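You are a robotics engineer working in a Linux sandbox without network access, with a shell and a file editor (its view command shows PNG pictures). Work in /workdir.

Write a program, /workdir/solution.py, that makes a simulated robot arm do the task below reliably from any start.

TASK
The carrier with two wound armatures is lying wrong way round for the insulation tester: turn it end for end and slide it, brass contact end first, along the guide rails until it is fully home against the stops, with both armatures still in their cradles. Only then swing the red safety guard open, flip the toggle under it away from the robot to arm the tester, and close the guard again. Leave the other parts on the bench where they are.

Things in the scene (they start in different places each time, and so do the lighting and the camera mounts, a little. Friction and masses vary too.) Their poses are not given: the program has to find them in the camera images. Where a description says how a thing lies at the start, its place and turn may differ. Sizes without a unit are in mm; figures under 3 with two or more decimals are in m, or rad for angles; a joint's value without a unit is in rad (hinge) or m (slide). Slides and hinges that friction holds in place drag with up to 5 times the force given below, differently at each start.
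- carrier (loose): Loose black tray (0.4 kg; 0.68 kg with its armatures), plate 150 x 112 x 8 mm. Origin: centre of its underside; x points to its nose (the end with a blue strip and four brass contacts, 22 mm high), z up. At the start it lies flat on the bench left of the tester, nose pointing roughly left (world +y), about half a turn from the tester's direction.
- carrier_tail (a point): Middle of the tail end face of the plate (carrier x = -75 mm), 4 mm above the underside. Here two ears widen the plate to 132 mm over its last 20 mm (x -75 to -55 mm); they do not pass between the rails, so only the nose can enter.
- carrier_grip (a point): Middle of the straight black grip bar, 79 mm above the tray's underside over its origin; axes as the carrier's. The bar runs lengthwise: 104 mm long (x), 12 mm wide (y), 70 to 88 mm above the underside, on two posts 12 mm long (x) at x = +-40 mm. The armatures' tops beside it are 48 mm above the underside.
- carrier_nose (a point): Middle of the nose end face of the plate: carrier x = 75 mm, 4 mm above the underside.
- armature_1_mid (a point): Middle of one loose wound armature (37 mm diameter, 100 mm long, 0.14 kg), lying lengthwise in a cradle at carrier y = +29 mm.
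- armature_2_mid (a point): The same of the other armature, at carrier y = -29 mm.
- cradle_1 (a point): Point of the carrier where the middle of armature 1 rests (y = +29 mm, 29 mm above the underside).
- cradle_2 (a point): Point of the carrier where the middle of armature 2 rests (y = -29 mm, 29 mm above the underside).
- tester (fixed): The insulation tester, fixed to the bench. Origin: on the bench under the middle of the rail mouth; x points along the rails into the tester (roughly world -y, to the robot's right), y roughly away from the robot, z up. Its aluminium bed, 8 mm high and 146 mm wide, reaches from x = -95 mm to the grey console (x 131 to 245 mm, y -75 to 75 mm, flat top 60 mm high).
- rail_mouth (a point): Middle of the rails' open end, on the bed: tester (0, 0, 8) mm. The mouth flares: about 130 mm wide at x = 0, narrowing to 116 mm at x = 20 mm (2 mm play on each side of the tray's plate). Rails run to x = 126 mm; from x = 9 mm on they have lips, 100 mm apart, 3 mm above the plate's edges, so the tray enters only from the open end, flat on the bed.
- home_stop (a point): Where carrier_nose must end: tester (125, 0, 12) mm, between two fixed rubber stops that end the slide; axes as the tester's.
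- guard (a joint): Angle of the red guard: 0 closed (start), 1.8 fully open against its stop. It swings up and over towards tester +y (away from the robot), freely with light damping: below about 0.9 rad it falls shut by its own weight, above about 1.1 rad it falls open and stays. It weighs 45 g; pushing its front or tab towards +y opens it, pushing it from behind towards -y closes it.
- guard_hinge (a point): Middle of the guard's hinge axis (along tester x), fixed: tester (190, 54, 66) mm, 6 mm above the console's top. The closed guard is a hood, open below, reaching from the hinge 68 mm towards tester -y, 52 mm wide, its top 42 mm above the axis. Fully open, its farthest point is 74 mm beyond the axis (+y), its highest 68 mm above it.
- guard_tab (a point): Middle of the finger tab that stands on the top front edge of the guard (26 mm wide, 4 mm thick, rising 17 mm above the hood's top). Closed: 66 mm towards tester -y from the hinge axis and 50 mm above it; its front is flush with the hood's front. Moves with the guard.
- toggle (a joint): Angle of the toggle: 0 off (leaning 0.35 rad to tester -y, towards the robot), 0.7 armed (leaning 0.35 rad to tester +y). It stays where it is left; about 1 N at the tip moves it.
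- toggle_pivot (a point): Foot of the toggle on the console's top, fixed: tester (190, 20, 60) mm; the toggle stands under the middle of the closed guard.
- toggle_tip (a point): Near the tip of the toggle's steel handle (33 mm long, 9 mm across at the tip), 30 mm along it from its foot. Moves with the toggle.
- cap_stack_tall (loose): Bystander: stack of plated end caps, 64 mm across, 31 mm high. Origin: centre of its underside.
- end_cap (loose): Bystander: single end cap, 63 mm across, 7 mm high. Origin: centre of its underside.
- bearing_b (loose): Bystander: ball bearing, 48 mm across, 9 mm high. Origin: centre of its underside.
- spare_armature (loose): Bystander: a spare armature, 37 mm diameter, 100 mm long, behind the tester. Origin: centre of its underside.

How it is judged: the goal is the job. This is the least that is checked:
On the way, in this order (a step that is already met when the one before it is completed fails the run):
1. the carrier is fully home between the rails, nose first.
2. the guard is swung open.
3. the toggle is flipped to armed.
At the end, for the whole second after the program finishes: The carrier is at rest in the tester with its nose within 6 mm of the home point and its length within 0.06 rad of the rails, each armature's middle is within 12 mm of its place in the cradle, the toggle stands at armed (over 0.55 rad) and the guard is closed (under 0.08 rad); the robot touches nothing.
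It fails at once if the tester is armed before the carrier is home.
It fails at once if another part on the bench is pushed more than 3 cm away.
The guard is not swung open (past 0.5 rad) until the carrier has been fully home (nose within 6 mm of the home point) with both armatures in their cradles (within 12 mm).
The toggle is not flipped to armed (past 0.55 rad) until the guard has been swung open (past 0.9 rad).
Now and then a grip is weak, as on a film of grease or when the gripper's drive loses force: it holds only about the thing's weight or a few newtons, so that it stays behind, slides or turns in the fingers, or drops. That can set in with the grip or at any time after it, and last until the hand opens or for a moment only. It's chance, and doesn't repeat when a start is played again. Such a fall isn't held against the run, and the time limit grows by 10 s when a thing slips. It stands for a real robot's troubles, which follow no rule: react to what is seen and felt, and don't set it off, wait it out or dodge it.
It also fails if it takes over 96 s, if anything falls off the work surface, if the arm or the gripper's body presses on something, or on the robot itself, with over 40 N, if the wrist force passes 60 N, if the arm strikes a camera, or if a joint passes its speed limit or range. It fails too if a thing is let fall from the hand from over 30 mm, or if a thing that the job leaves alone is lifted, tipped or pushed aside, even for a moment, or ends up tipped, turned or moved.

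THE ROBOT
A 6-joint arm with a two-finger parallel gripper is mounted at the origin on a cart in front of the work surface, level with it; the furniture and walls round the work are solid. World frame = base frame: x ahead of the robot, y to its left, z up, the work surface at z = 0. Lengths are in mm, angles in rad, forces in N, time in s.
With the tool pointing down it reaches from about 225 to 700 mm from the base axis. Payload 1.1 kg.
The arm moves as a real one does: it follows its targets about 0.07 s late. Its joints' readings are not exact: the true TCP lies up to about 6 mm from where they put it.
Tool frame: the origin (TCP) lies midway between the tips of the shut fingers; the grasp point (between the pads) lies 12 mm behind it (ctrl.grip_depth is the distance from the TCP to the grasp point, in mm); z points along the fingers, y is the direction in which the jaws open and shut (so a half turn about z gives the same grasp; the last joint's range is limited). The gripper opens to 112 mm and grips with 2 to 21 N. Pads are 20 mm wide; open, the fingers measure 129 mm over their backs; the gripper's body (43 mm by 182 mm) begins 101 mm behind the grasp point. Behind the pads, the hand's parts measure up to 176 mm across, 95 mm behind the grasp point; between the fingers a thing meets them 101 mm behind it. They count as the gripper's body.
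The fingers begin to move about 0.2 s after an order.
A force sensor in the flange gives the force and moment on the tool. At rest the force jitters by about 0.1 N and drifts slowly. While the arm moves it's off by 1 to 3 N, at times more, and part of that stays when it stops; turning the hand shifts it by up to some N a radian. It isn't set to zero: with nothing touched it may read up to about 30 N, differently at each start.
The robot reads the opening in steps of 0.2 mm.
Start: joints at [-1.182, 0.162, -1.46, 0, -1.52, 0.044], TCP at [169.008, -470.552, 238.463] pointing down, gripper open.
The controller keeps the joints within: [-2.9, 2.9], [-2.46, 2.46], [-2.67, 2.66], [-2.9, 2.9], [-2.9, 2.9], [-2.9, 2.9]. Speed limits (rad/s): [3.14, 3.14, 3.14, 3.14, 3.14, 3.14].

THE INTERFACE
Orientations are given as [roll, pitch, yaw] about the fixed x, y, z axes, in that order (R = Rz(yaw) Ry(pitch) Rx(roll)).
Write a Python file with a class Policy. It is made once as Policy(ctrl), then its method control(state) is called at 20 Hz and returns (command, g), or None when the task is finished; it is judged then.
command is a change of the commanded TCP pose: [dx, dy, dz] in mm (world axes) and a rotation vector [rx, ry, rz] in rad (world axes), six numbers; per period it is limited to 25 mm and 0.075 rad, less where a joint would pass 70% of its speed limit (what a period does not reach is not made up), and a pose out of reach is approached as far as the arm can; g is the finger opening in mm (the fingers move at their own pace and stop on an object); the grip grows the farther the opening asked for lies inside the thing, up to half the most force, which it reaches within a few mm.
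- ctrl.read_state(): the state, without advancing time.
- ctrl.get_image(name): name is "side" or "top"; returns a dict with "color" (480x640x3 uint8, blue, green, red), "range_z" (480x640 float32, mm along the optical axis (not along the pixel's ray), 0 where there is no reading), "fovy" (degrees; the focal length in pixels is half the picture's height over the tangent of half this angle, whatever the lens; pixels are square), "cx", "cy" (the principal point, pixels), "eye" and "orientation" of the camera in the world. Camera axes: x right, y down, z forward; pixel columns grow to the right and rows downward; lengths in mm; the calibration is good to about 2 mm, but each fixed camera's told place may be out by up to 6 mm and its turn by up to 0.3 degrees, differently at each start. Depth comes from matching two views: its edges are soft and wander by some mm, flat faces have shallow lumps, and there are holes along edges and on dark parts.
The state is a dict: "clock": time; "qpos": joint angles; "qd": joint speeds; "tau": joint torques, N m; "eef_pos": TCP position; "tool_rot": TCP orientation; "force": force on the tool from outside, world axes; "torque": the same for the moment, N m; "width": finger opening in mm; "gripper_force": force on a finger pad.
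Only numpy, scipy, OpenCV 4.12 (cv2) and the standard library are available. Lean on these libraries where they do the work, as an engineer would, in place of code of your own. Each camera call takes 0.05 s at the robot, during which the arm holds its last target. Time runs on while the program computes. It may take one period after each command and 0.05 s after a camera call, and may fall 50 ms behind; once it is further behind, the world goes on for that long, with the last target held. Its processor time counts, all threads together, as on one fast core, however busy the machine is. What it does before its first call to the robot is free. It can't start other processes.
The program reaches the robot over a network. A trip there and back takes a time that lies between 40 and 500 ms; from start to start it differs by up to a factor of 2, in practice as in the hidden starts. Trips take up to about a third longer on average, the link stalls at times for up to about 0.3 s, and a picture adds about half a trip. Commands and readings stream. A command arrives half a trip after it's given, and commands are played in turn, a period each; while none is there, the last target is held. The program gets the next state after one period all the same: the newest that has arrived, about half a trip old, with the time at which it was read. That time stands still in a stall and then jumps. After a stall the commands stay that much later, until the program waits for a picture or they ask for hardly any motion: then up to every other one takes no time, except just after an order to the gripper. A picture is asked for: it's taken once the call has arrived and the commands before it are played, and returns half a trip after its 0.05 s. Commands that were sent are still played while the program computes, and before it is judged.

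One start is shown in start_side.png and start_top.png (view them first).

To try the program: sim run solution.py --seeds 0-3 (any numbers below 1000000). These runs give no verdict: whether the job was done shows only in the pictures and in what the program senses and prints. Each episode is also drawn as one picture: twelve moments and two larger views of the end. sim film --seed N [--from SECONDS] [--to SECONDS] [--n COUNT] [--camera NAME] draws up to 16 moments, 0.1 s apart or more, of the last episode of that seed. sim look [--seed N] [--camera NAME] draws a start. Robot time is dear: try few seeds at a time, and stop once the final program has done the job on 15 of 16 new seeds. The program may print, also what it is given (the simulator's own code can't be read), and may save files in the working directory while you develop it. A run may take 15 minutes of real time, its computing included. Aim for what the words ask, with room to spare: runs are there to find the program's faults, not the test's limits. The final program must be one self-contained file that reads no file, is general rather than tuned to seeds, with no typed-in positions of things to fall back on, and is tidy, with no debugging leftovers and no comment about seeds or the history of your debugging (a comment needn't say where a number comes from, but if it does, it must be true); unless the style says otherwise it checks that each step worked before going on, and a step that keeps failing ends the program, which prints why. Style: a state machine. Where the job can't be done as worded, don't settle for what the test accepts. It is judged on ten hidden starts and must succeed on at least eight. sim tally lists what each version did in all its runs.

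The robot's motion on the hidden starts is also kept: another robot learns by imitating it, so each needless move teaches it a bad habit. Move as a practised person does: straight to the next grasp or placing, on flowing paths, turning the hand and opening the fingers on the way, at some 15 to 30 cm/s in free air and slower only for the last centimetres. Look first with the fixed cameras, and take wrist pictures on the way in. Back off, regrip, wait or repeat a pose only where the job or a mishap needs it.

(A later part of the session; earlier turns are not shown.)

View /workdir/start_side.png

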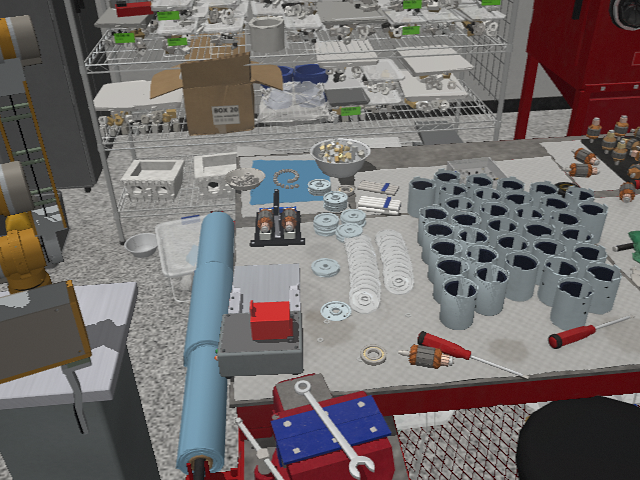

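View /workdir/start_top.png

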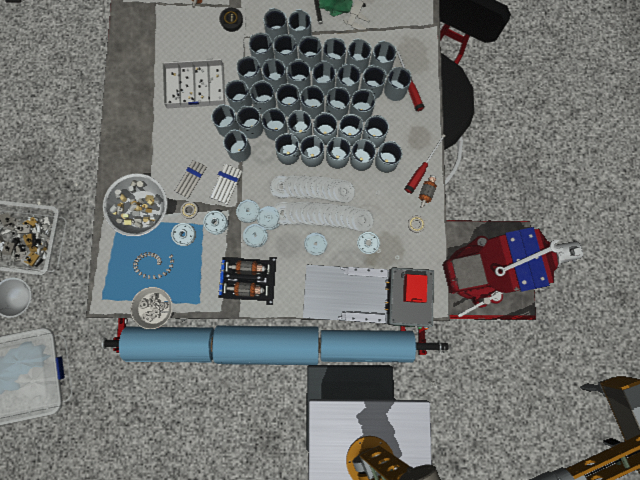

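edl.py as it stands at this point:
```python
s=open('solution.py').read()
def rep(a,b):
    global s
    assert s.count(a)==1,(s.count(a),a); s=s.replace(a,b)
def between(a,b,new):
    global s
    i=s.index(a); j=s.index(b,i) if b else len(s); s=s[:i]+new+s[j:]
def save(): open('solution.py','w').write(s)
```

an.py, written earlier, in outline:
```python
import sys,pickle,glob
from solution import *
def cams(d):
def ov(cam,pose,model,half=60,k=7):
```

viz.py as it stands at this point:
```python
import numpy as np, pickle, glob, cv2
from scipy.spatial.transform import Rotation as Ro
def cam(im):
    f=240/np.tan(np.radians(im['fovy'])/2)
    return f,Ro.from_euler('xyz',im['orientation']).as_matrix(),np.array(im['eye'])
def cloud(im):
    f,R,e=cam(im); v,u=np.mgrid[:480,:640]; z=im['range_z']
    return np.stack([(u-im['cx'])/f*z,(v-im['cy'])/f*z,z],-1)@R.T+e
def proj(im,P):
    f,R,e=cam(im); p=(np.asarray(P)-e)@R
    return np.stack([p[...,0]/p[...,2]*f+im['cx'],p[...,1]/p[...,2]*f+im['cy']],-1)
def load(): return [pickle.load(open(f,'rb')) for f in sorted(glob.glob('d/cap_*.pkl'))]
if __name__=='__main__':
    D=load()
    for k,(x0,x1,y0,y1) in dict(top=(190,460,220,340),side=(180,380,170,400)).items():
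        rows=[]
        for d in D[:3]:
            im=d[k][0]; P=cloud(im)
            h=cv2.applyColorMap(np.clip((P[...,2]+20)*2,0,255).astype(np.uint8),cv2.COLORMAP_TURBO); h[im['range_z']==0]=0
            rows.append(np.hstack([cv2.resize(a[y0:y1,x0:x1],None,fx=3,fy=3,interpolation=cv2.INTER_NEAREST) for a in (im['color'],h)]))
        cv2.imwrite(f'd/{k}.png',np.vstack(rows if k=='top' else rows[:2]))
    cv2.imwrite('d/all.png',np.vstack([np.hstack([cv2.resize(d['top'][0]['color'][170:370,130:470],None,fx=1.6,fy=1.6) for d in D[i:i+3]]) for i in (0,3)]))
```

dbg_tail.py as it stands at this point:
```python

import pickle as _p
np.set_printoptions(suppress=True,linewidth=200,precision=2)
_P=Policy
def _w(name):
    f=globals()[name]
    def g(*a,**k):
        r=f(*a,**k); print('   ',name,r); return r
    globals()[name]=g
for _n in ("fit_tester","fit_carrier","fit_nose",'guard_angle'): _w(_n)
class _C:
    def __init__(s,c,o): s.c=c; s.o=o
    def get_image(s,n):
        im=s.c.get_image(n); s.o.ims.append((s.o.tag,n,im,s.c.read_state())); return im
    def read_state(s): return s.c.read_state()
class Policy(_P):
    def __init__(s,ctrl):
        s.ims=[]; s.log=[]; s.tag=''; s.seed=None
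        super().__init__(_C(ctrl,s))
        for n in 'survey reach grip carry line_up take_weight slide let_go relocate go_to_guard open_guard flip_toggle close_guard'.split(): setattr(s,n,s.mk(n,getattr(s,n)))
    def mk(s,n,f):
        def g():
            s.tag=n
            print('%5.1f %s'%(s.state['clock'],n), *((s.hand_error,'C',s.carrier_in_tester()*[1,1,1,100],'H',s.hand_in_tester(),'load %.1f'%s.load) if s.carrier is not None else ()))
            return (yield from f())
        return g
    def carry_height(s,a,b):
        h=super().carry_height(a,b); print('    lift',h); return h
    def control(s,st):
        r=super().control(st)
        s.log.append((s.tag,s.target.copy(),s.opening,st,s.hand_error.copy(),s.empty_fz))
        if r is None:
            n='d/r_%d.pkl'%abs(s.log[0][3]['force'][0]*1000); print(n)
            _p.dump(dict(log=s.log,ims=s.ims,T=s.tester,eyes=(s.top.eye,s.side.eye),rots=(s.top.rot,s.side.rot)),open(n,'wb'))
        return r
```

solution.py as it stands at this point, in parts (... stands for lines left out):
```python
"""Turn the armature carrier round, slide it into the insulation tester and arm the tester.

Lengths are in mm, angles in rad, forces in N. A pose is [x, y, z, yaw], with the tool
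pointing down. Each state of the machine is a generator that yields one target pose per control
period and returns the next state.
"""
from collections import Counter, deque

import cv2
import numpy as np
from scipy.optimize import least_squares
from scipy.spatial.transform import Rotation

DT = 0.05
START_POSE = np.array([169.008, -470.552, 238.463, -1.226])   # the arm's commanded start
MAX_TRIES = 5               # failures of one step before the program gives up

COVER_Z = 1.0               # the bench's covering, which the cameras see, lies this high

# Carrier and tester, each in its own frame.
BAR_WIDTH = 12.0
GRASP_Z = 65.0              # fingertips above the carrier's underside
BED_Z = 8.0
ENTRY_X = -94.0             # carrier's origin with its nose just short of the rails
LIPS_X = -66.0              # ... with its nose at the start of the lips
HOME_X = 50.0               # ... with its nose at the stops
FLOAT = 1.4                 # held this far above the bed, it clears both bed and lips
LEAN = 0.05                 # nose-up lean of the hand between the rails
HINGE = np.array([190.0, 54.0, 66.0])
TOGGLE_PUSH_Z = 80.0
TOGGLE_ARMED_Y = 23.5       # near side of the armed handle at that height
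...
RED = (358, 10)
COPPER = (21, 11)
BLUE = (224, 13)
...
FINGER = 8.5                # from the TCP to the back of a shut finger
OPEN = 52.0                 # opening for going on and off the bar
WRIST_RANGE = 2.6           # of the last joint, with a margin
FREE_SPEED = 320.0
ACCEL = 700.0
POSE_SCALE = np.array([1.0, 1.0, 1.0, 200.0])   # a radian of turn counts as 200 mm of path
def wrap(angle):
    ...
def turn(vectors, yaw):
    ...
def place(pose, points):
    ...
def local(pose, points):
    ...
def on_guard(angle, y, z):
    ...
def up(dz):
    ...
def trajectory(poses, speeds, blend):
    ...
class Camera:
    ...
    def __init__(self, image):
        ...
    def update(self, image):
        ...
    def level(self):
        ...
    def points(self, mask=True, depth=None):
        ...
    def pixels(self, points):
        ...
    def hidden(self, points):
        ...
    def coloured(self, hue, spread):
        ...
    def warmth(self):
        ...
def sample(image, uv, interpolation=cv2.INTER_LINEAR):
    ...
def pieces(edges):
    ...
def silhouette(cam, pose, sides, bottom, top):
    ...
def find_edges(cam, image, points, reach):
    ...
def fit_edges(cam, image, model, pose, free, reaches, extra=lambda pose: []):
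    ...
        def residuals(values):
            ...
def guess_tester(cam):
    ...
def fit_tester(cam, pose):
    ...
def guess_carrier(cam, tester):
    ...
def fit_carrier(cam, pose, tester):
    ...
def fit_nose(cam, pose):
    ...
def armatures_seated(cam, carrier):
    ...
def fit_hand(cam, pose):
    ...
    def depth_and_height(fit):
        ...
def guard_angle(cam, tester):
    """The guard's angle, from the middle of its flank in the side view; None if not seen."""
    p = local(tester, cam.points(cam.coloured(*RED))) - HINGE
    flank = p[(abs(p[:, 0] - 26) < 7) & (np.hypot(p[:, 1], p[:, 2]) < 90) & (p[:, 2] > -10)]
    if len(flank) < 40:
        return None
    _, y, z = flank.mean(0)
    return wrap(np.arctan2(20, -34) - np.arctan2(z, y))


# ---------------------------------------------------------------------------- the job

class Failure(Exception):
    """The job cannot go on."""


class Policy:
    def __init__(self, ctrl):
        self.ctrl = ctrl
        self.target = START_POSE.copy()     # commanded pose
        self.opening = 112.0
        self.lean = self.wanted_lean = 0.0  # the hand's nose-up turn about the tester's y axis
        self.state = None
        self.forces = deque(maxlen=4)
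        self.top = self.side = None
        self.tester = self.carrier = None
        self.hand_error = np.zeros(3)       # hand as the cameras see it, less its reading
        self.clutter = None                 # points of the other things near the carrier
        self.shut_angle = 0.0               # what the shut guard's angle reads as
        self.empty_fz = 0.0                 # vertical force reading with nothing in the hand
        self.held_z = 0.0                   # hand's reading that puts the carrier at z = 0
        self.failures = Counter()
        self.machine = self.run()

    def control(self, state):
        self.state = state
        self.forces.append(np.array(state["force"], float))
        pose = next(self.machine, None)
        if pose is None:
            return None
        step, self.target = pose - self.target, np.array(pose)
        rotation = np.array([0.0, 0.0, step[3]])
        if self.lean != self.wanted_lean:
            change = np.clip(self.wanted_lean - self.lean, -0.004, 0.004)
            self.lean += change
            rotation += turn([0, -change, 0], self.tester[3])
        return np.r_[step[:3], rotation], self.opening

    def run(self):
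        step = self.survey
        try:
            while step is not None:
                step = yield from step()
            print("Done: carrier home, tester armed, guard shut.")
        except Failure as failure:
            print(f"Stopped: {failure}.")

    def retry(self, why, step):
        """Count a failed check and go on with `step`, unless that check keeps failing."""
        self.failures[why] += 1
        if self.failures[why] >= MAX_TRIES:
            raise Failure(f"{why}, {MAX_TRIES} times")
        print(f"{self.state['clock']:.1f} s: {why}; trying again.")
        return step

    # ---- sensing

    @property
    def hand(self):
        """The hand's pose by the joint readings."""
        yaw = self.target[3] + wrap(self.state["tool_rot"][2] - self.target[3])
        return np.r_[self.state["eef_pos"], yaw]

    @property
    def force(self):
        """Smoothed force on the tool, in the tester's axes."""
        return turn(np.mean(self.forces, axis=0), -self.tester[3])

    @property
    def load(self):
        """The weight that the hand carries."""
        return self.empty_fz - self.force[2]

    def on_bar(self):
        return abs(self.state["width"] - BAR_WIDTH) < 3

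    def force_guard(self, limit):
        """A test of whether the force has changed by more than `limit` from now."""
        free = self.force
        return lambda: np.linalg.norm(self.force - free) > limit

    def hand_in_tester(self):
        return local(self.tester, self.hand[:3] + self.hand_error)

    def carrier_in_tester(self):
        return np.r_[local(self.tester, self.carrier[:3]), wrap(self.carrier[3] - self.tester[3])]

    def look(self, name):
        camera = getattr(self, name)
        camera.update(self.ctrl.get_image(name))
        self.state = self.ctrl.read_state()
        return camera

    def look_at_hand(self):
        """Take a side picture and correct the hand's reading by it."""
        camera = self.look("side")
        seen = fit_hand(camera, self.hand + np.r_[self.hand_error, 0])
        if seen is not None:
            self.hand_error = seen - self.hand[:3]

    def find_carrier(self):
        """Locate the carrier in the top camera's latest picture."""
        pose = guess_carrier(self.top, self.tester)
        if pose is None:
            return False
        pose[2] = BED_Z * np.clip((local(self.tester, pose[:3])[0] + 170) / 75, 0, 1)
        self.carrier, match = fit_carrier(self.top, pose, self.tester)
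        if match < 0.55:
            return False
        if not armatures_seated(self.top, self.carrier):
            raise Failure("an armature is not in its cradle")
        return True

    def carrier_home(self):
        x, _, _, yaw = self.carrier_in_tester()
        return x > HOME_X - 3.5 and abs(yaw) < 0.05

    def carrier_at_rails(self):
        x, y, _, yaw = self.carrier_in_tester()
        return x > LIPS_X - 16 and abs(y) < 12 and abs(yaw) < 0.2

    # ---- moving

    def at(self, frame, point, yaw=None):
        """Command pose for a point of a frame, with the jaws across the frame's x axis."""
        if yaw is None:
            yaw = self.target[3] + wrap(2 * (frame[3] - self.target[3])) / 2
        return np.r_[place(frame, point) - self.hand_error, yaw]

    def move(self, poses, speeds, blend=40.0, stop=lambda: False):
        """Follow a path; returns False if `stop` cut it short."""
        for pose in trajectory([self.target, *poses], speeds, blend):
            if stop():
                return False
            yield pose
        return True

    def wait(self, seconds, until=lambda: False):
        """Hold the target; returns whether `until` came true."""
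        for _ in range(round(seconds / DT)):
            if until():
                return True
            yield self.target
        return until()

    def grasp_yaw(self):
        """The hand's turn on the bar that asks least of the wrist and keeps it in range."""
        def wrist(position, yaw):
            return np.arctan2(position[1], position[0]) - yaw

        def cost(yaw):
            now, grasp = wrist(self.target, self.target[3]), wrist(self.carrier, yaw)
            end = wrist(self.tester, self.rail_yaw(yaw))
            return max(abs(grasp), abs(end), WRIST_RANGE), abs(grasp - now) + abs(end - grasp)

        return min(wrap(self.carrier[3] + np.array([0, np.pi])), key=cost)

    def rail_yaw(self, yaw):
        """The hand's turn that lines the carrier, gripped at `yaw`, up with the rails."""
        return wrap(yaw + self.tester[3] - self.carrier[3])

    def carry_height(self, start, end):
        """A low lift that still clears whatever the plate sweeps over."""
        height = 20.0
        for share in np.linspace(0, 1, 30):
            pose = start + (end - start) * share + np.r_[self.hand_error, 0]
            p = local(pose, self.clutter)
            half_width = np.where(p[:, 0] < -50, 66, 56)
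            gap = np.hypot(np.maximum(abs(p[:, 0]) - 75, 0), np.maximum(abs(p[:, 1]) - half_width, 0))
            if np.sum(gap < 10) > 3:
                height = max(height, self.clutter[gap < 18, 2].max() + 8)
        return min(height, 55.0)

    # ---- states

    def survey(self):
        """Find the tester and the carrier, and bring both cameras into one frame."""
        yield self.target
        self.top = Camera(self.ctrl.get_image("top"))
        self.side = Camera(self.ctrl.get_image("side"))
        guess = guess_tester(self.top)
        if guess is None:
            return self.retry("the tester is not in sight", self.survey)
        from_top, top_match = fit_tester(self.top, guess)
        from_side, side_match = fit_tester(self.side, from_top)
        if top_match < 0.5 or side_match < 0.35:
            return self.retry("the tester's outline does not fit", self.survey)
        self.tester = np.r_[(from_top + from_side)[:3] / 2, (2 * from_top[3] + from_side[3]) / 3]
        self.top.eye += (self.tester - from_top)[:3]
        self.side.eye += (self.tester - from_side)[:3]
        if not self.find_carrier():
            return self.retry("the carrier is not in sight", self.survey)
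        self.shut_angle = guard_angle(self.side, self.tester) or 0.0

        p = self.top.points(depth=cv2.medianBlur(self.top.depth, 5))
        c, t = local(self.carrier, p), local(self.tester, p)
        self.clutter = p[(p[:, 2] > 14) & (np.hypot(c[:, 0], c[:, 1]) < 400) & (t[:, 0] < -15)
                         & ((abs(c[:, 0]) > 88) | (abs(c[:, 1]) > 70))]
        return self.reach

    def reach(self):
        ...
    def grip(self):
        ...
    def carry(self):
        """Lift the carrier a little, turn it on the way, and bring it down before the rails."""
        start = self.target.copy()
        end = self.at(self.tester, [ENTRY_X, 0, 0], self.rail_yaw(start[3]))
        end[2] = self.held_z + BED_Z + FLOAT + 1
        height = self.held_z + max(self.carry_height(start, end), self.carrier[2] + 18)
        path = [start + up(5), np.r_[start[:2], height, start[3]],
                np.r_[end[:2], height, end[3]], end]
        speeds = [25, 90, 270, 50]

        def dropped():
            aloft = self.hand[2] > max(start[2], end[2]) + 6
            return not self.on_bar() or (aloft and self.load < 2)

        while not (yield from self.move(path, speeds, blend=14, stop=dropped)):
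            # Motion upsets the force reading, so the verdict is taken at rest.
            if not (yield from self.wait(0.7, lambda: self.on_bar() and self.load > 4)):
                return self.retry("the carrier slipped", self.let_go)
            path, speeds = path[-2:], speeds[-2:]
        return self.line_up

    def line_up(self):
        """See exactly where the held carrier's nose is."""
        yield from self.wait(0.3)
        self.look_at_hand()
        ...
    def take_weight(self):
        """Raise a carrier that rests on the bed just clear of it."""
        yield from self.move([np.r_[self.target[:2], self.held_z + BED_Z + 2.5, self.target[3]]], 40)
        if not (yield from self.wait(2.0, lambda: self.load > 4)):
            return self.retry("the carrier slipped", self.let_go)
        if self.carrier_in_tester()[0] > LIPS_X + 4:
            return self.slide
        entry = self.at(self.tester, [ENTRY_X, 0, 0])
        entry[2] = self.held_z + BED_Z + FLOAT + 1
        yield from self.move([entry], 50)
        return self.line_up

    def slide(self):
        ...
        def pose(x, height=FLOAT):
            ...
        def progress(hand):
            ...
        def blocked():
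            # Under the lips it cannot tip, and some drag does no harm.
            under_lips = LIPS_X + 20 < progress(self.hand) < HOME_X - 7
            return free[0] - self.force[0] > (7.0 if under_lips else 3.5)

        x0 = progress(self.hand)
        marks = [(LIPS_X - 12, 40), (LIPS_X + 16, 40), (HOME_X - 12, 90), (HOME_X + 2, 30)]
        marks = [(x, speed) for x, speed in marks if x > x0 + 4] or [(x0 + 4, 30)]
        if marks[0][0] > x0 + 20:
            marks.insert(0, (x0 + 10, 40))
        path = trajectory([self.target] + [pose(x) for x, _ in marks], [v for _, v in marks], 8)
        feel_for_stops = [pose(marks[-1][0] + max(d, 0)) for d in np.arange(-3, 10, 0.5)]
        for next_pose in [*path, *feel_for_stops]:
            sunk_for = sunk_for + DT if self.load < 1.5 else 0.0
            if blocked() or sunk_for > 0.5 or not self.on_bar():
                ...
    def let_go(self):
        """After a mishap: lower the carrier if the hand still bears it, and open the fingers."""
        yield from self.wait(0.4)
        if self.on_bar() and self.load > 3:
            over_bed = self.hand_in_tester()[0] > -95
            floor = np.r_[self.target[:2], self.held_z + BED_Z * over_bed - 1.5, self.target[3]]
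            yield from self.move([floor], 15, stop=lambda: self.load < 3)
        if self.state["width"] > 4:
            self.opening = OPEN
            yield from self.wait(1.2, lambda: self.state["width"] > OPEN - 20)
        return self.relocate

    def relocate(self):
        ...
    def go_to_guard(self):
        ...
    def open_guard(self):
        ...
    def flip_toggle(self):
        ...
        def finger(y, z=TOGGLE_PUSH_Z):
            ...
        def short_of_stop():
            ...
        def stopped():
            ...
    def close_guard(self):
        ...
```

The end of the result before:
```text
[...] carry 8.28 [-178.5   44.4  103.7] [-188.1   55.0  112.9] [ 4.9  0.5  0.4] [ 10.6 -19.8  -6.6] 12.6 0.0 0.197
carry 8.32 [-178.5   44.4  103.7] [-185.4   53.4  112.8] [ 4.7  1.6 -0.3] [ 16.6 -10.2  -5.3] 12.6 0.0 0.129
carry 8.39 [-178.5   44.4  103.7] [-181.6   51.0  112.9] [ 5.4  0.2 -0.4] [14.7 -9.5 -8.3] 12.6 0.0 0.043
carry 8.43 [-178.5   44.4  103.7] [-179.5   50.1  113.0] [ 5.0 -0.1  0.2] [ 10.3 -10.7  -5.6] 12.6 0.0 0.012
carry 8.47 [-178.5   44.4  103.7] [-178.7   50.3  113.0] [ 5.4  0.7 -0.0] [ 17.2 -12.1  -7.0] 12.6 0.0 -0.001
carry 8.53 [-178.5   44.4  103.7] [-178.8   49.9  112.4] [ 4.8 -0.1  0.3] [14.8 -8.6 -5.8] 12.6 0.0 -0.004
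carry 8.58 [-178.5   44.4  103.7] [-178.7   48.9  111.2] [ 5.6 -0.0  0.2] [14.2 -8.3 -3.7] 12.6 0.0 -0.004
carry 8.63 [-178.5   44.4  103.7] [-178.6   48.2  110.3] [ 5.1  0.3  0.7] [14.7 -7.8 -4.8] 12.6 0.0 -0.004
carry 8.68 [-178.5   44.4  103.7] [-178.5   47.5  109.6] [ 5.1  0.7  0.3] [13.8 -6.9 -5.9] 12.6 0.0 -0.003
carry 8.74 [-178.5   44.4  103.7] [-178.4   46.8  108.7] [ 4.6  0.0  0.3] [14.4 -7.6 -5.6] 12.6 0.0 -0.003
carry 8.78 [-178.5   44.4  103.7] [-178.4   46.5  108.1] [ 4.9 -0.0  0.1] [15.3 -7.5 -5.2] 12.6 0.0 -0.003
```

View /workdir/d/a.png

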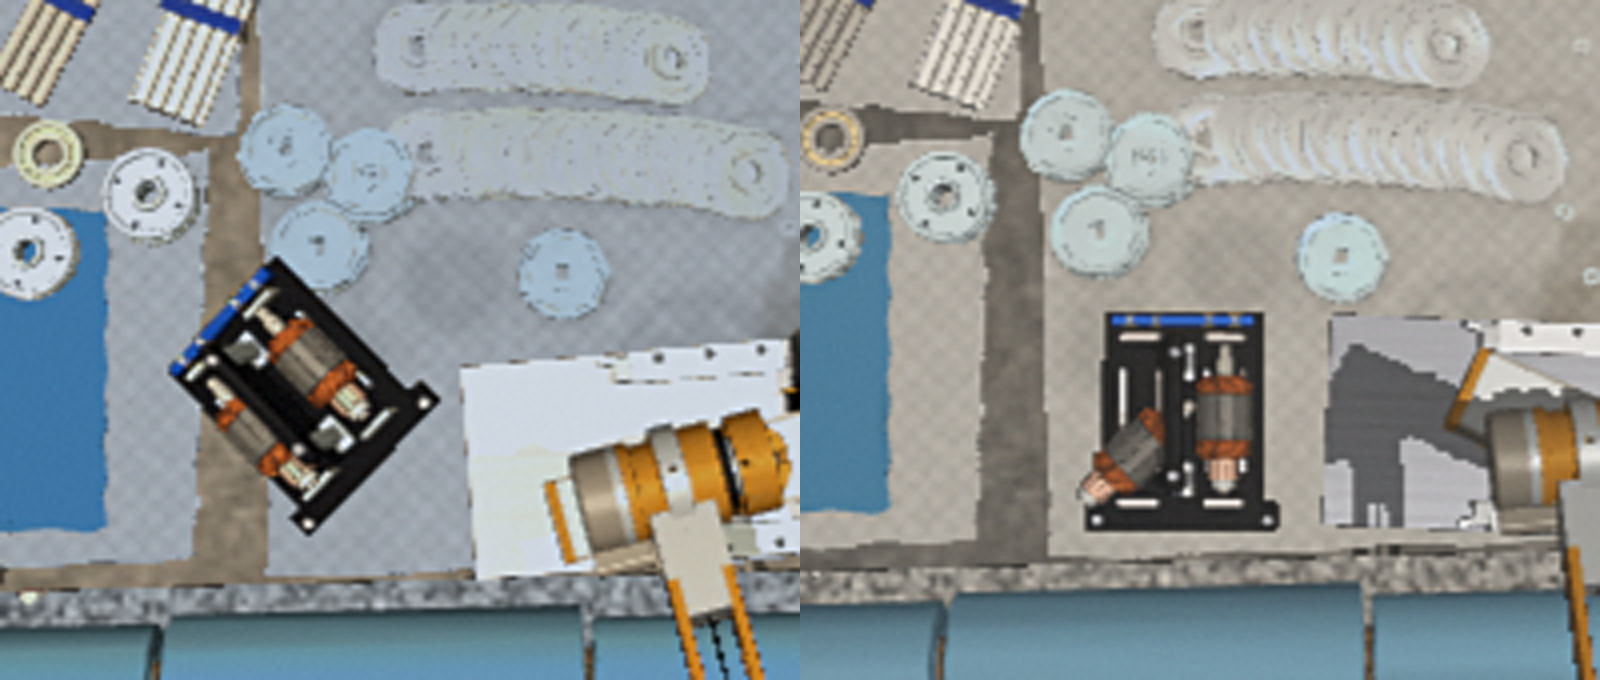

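```bash
cd /workdir; python3 - <<'E'
from edl import *
between('    def carry_height','    # ---- states','')
rep('''# ---------------------------------------------------------------------------- the job
''','''class Bench:
    """The room left on the bench for turning the carrier."""

    def __init__(self, cam, tester, carrier):
        p = cam.points(depth=cv2.medianBlur(cam.depth, 5))
        t, c = local(tester, p), local(carrier, p)
        near = (abs(t[:, 0] + 220) < 320) & (abs(t[:, 1] - 60) < 220)
        bed = (t[:, 0] > -103) & (abs(t[:, 1]) < 81) & (p[:, 2] < 15)
        itself = (abs(c[:, 0]) < 89) & (abs(c[:, 1]) < np.where(c[:, 0] < -42, 78, 70))
        self.front_edge = np.percentile(p[near & (abs(p[:, 2]) < 4), 0], 0.5)
        things = p[near & ~bed & ~itself & (p[:, 2] > 5.5)]
        crowd = cKDTree(things[:, :2]).query_ball_point(things[:, :2], 8, return_length=True)
        self.things = things[crowd > 14]            # lone points are noise
        self.index = cKDTree(self.things[:, :2])

    def route(self, start, end):
        """The shortest curve between two carrier poses that stays clear, and its height.

        It goes round things rather than over them: from low down, a slip does no harm.
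        """
        rim = ([(x, y, 0) for x in range(-35, 76, 22) for y in (-56, 56)]
               + [(x, y, 0) for x in (-75, -55) for y in (-66, 66)]
               + [(x, y, 0) for x in (-75, 75) for y in (-28, 0, 28)])
        u = np.linspace(0, 1, 25)[:, None]
        curves = []
        for inward, along, turned in product(range(0, 161, 20), (0.5, 0.25, 0.75), (0.5, 0.25, 0)):
            via = start + (end - start) * [along, along, 0, turned] - [inward, 0, 0, 0]
            curve = (1 - u) ** 2 * start + 2 * u * (1 - u) * via + u ** 2 * end
            if curve[:, 0].min() >= min(self.front_edge + 45, start[0], end[0]) - 1:
                curves.append(curve)
        curves.sort(key=lambda c: np.linalg.norm(np.diff(c * POSE_SCALE, axis=0), axis=1).sum())

        def swept(curve):
            return np.vstack([place(pose, rim) for pose in curve])[:, :2]

        best, widest = None, -1.0
        for curve in curves:
            gap = self.index.query(swept(curve), distance_upper_bound=15)[0].min()
            if gap > widest:
                best, widest = curve, gap
            if gap >= 14:
                break
        if widest >= 5:
            return best, CARRY_Z
        under = np.concatenate(self.index.query_ball_point(swept(best), 12)).astype(int)
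        return best, np.clip(self.things[under, 2].max() + 7, CARRY_Z, 50)


# ---------------------------------------------------------------------------- the job
''')
rep('from collections import Counter, deque\n','from collections import Counter, deque\nfrom itertools import product\n')
rep('from scipy.spatial.transform','from scipy.spatial import cKDTree\nfrom scipy.spatial.transform')
rep('BED_Z = 8.0\n','BED_Z = 8.0\nCARRY_Z = 14.0              # carrier\'s underside while it is carried\n')
rep('''        self.clutter = None                 # points of the other things near the carrier
''','')
rep('self.tester = self.carrier = None','self.tester = self.carrier = self.bench = None')
between('''
        p = self.top.points(depth=cv2''','        return self.reach','''        self.bench = Bench(self.top, self.tester, self.carrier)
''')
between('        start = self.target.copy()\n','        return self.line_up','''        start = self.target.copy()
        end = self.at(self.tester, [ENTRY_X, 0, 0], self.rail_yaw(start[3]))
        end[2] = self.held_z + BED_Z + FLOAT + 1
        to_carrier = np.r_[self.hand_error, self.carrier[3] - start[3]]
        curve, height = self.bench.route(start + to_carrier, end + to_carrier)
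        curve = curve[:-1:3] - to_carrier
        curve[:, 2] = self.held_z + max(height, self.carrier[2] + 7)
        path = [*curve, np.r_[0.1 * curve[-1, :2] + 0.9 * end[:2], curve[-1, 2],
                              0.1 * curve[-1, 3] + 0.9 * end[3]], end]
        speeds = [35] + [260] * (len(path) - 2) + [60]

        def dropped():
            aloft = self.hand[2] > start[2] + 5
            return not self.on_bar() or (aloft and self.load < 2)

        while not (yield from self.move(path, speeds, stop=dropped)):
            # Motion upsets the force reading, so the verdict is taken at rest.
            if not (yield from self.wait(0.6, lambda: self.on_bar() and self.load > 4)):
                return self.retry("the carrier slipped", self.let_go)
            left = np.linalg.norm((np.array(path) - self.target) * POSE_SCALE, axis=1)
            ahead = min(left.argmin() + 1, len(path) - 1)
            path, speeds = path[ahead:], speeds[ahead:]
''')
rep('''            under_lips = LIPS_X + 20 < progress(self.hand) < HOME_X - 7
            return free[0] - self.force[0] > (7.0 if under_lips else 3.5)
''','''            limit = np.interp(progress(self.hand), [LIPS_X + 15, LIPS_X + 25, HOME_X - 9, HOME_X - 2],
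                              [3.5, 7.0, 7.0, 2.2])
            return free[0] - self.force[0] > limit
''')
rep('sunk_for > 0.5','sunk_for > 0.25')
rep('''open the fingers."""
        yield from self.wait(0.4)''','''open the fingers."""
        yield from self.wait(0.2)''')
save()
E
python3 - <<'E'
s=open('/workdir/dbg_tail.py').read()
i=s.index('    def carry_height'); j=s.index('    def control')
s=s[:i]+s[j:]+'''_r=Bench.route
def _route(s,a,b):
    c,h=_r(s,a,b); print('    route',h,(c[12]-(a+b)/2)); return c,h
Bench.route=_route
'''
open('/workdir/dbg_tail.py','w').write(s)
E
cat > an10.py <<'E'
from an import *
from viz import load
import time
out=[]
D=[(d['top'][0],d['side'][0]) for d in load()]+[(lambda d:(d['ims'][0][2],d['ims'][1][2]))(pickle.load(open(f,'rb'))) for f in ('d/r_280.pkl','d/r_4223.pkl','d/r_6441.pkl','d/r_6456.pkl')]
for a,b in D:
    t=Camera(a); T=fit_tester(t,guess_tester(t))[0]; C=fit_carrier(t,guess_carrier(t,T),T)[0]
    t0=time.process_time(); B=Bench(t,T,C); t1=time.process_time(); E=np.r_[place(T,[-94,0,0]),T[3]]; c,h=B.route(C,E); t2=time.process_time()
    print(C,round(B.front_edge),h,c[12]-(C+E)/2,'%.3f %.3f'%(t1-t0,t2-t1))
    im=cv2.resize(t.bgr.astype(np.uint8),None,fx=2,fy=2)
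    for q in t.pixels(B.things): cv2.circle(im,tuple((q*2+1).astype(int)),0,(0,0,255),-1)
    for P in c[::2]: cv2.polylines(im,[(t.pixels(place(P,[(75,56,20),(75,-56,20),(-75,-66,20),(-75,66,20)]))*2+1).astype(np.int32)],True,(0,255,0),1)
    out.append(im[410:680,320:690])
cv2.imwrite('d/a.png',np.vstack([np.hstack(out[i:i+5]) for i in range(0,30,5)]))
E
python3 an10.py
```

View /workdir/d/a.png

```text
[452.65 368.87   0.     1.43] 370 14.0 [-20.   0.   0.   0.] 0.179 0.016
[450.22 422.24   0.     1.39] 363 14.0 [ 0. -0.  0.  0.] 0.208 0.014
[439.28 362.49   0.     1.26] 368 14.0 [0. 0. 0. 0.] 0.179 0.014
[469.58 274.14   0.     1.74] 367 14.0 [-40.   0.   0.  -0.] 0.146 0.080
[446.42 326.8    0.     1.63] 363 14.0 [-30.   0.   0.  -0.] 0.221 0.034
[438.61 359.78   0.     1.16] 367 14.0 [0. 0. 0. 0.] 0.162 0.014
[477.92 401.53   0.     1.28] 364 14.0 [-25.64  30.92   0.     0.36] 0.146 0.032
[454.89 420.46   0.     1.86] 369 14.0 [-10.   0.   0.  -0.] 0.163 0.015
[505.85 339.3    0.     1.29] 363 14.0 [-42.58  23.89   0.     0.  ] 0.158 0.050
[487.92 366.58   0.     1.63] 366 14.0 [-14.33  22.41   0.     0.41] 0.146 0.107
[444.25 404.39   0.     1.79] 364 14.0 [-10.   0.   0.   0.] 0.147 0.015
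[495.72 334.78   0.     1.62] 363 36.734068938661494 [-10.    -0.     0.     0.41] 0.160 0.112
[434.13 371.53   0.     1.36] 358 14.0 [0. 0. 0. 0.] 0.160 0.014
[468.02 260.53   0.     1.64] 362 14.0 [-25.92  13.69   0.     0.  ] 0.144 0.034
[472.99 377.43   0.     1.61] 369 14.0 [-20.   0.   0.   0.] 0.167 0.064
[460.16 425.28   0.     1.75] 363 14.0 [-20.   0.   0.   0.] 0.160 0.016
[448.62 424.21   0.     1.46] 366 14.0 [-10.64  28.84   0.     0.39] 0.160 0.016
[443.82 403.55   0.     1.85] 365 14.0 [0. 0. 0. 0.] 0.205 0.014
[503.48 423.95   0.     1.97] 368 14.0 [-52.22  31.24   0.     0.87] 0.146 0.096
[442.52 324.24   0.     1.52] 357 14.0 [0. 0. 0. 0.] 0.161 0.015
[458.32 342.92   0.     1.25] 367 14.0 [-20.   0.   0.   0.] 0.176 0.030
[478.51 347.34   0.     1.56] 366 14.0 [-15.9   18.29   0.     0.4 ] 0.175 0.031
[453.04 320.57   0.     1.39] 371 14.0 [-10.   0.   0.  -0.] 0.146 0.015
[458.59 366.14   0.     1.42] 369 14.0 [-10.   0.   0.  -0.] 0.174 0.003
[447.06 346.9    0.     1.83] 367 14.0 [-30.   0.   0.   0.] 0.176 0.032
[450.11 410.88   0.     1.67] 362 14.0 [-30.   0.   0.   0.] 0.177 0.030
[502.13 358.05   0.     1.46] 367 14.0 [-30.   0.   0.   0.] 0.161 0.097
[463.76 380.99   0.     2.1 ] 369 14.0 [-39.35  28.6    0.     0.47] 0.171 0.096
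[464.61 381.32   0.     2.16] 357 14.0 [-46.58  25.78   0.     0.93] 0.176 0.085
[466.14 399.11   0.     2.03] 372 14.0 [-20.   0.   0.  -0.] 0.161 0.017
```

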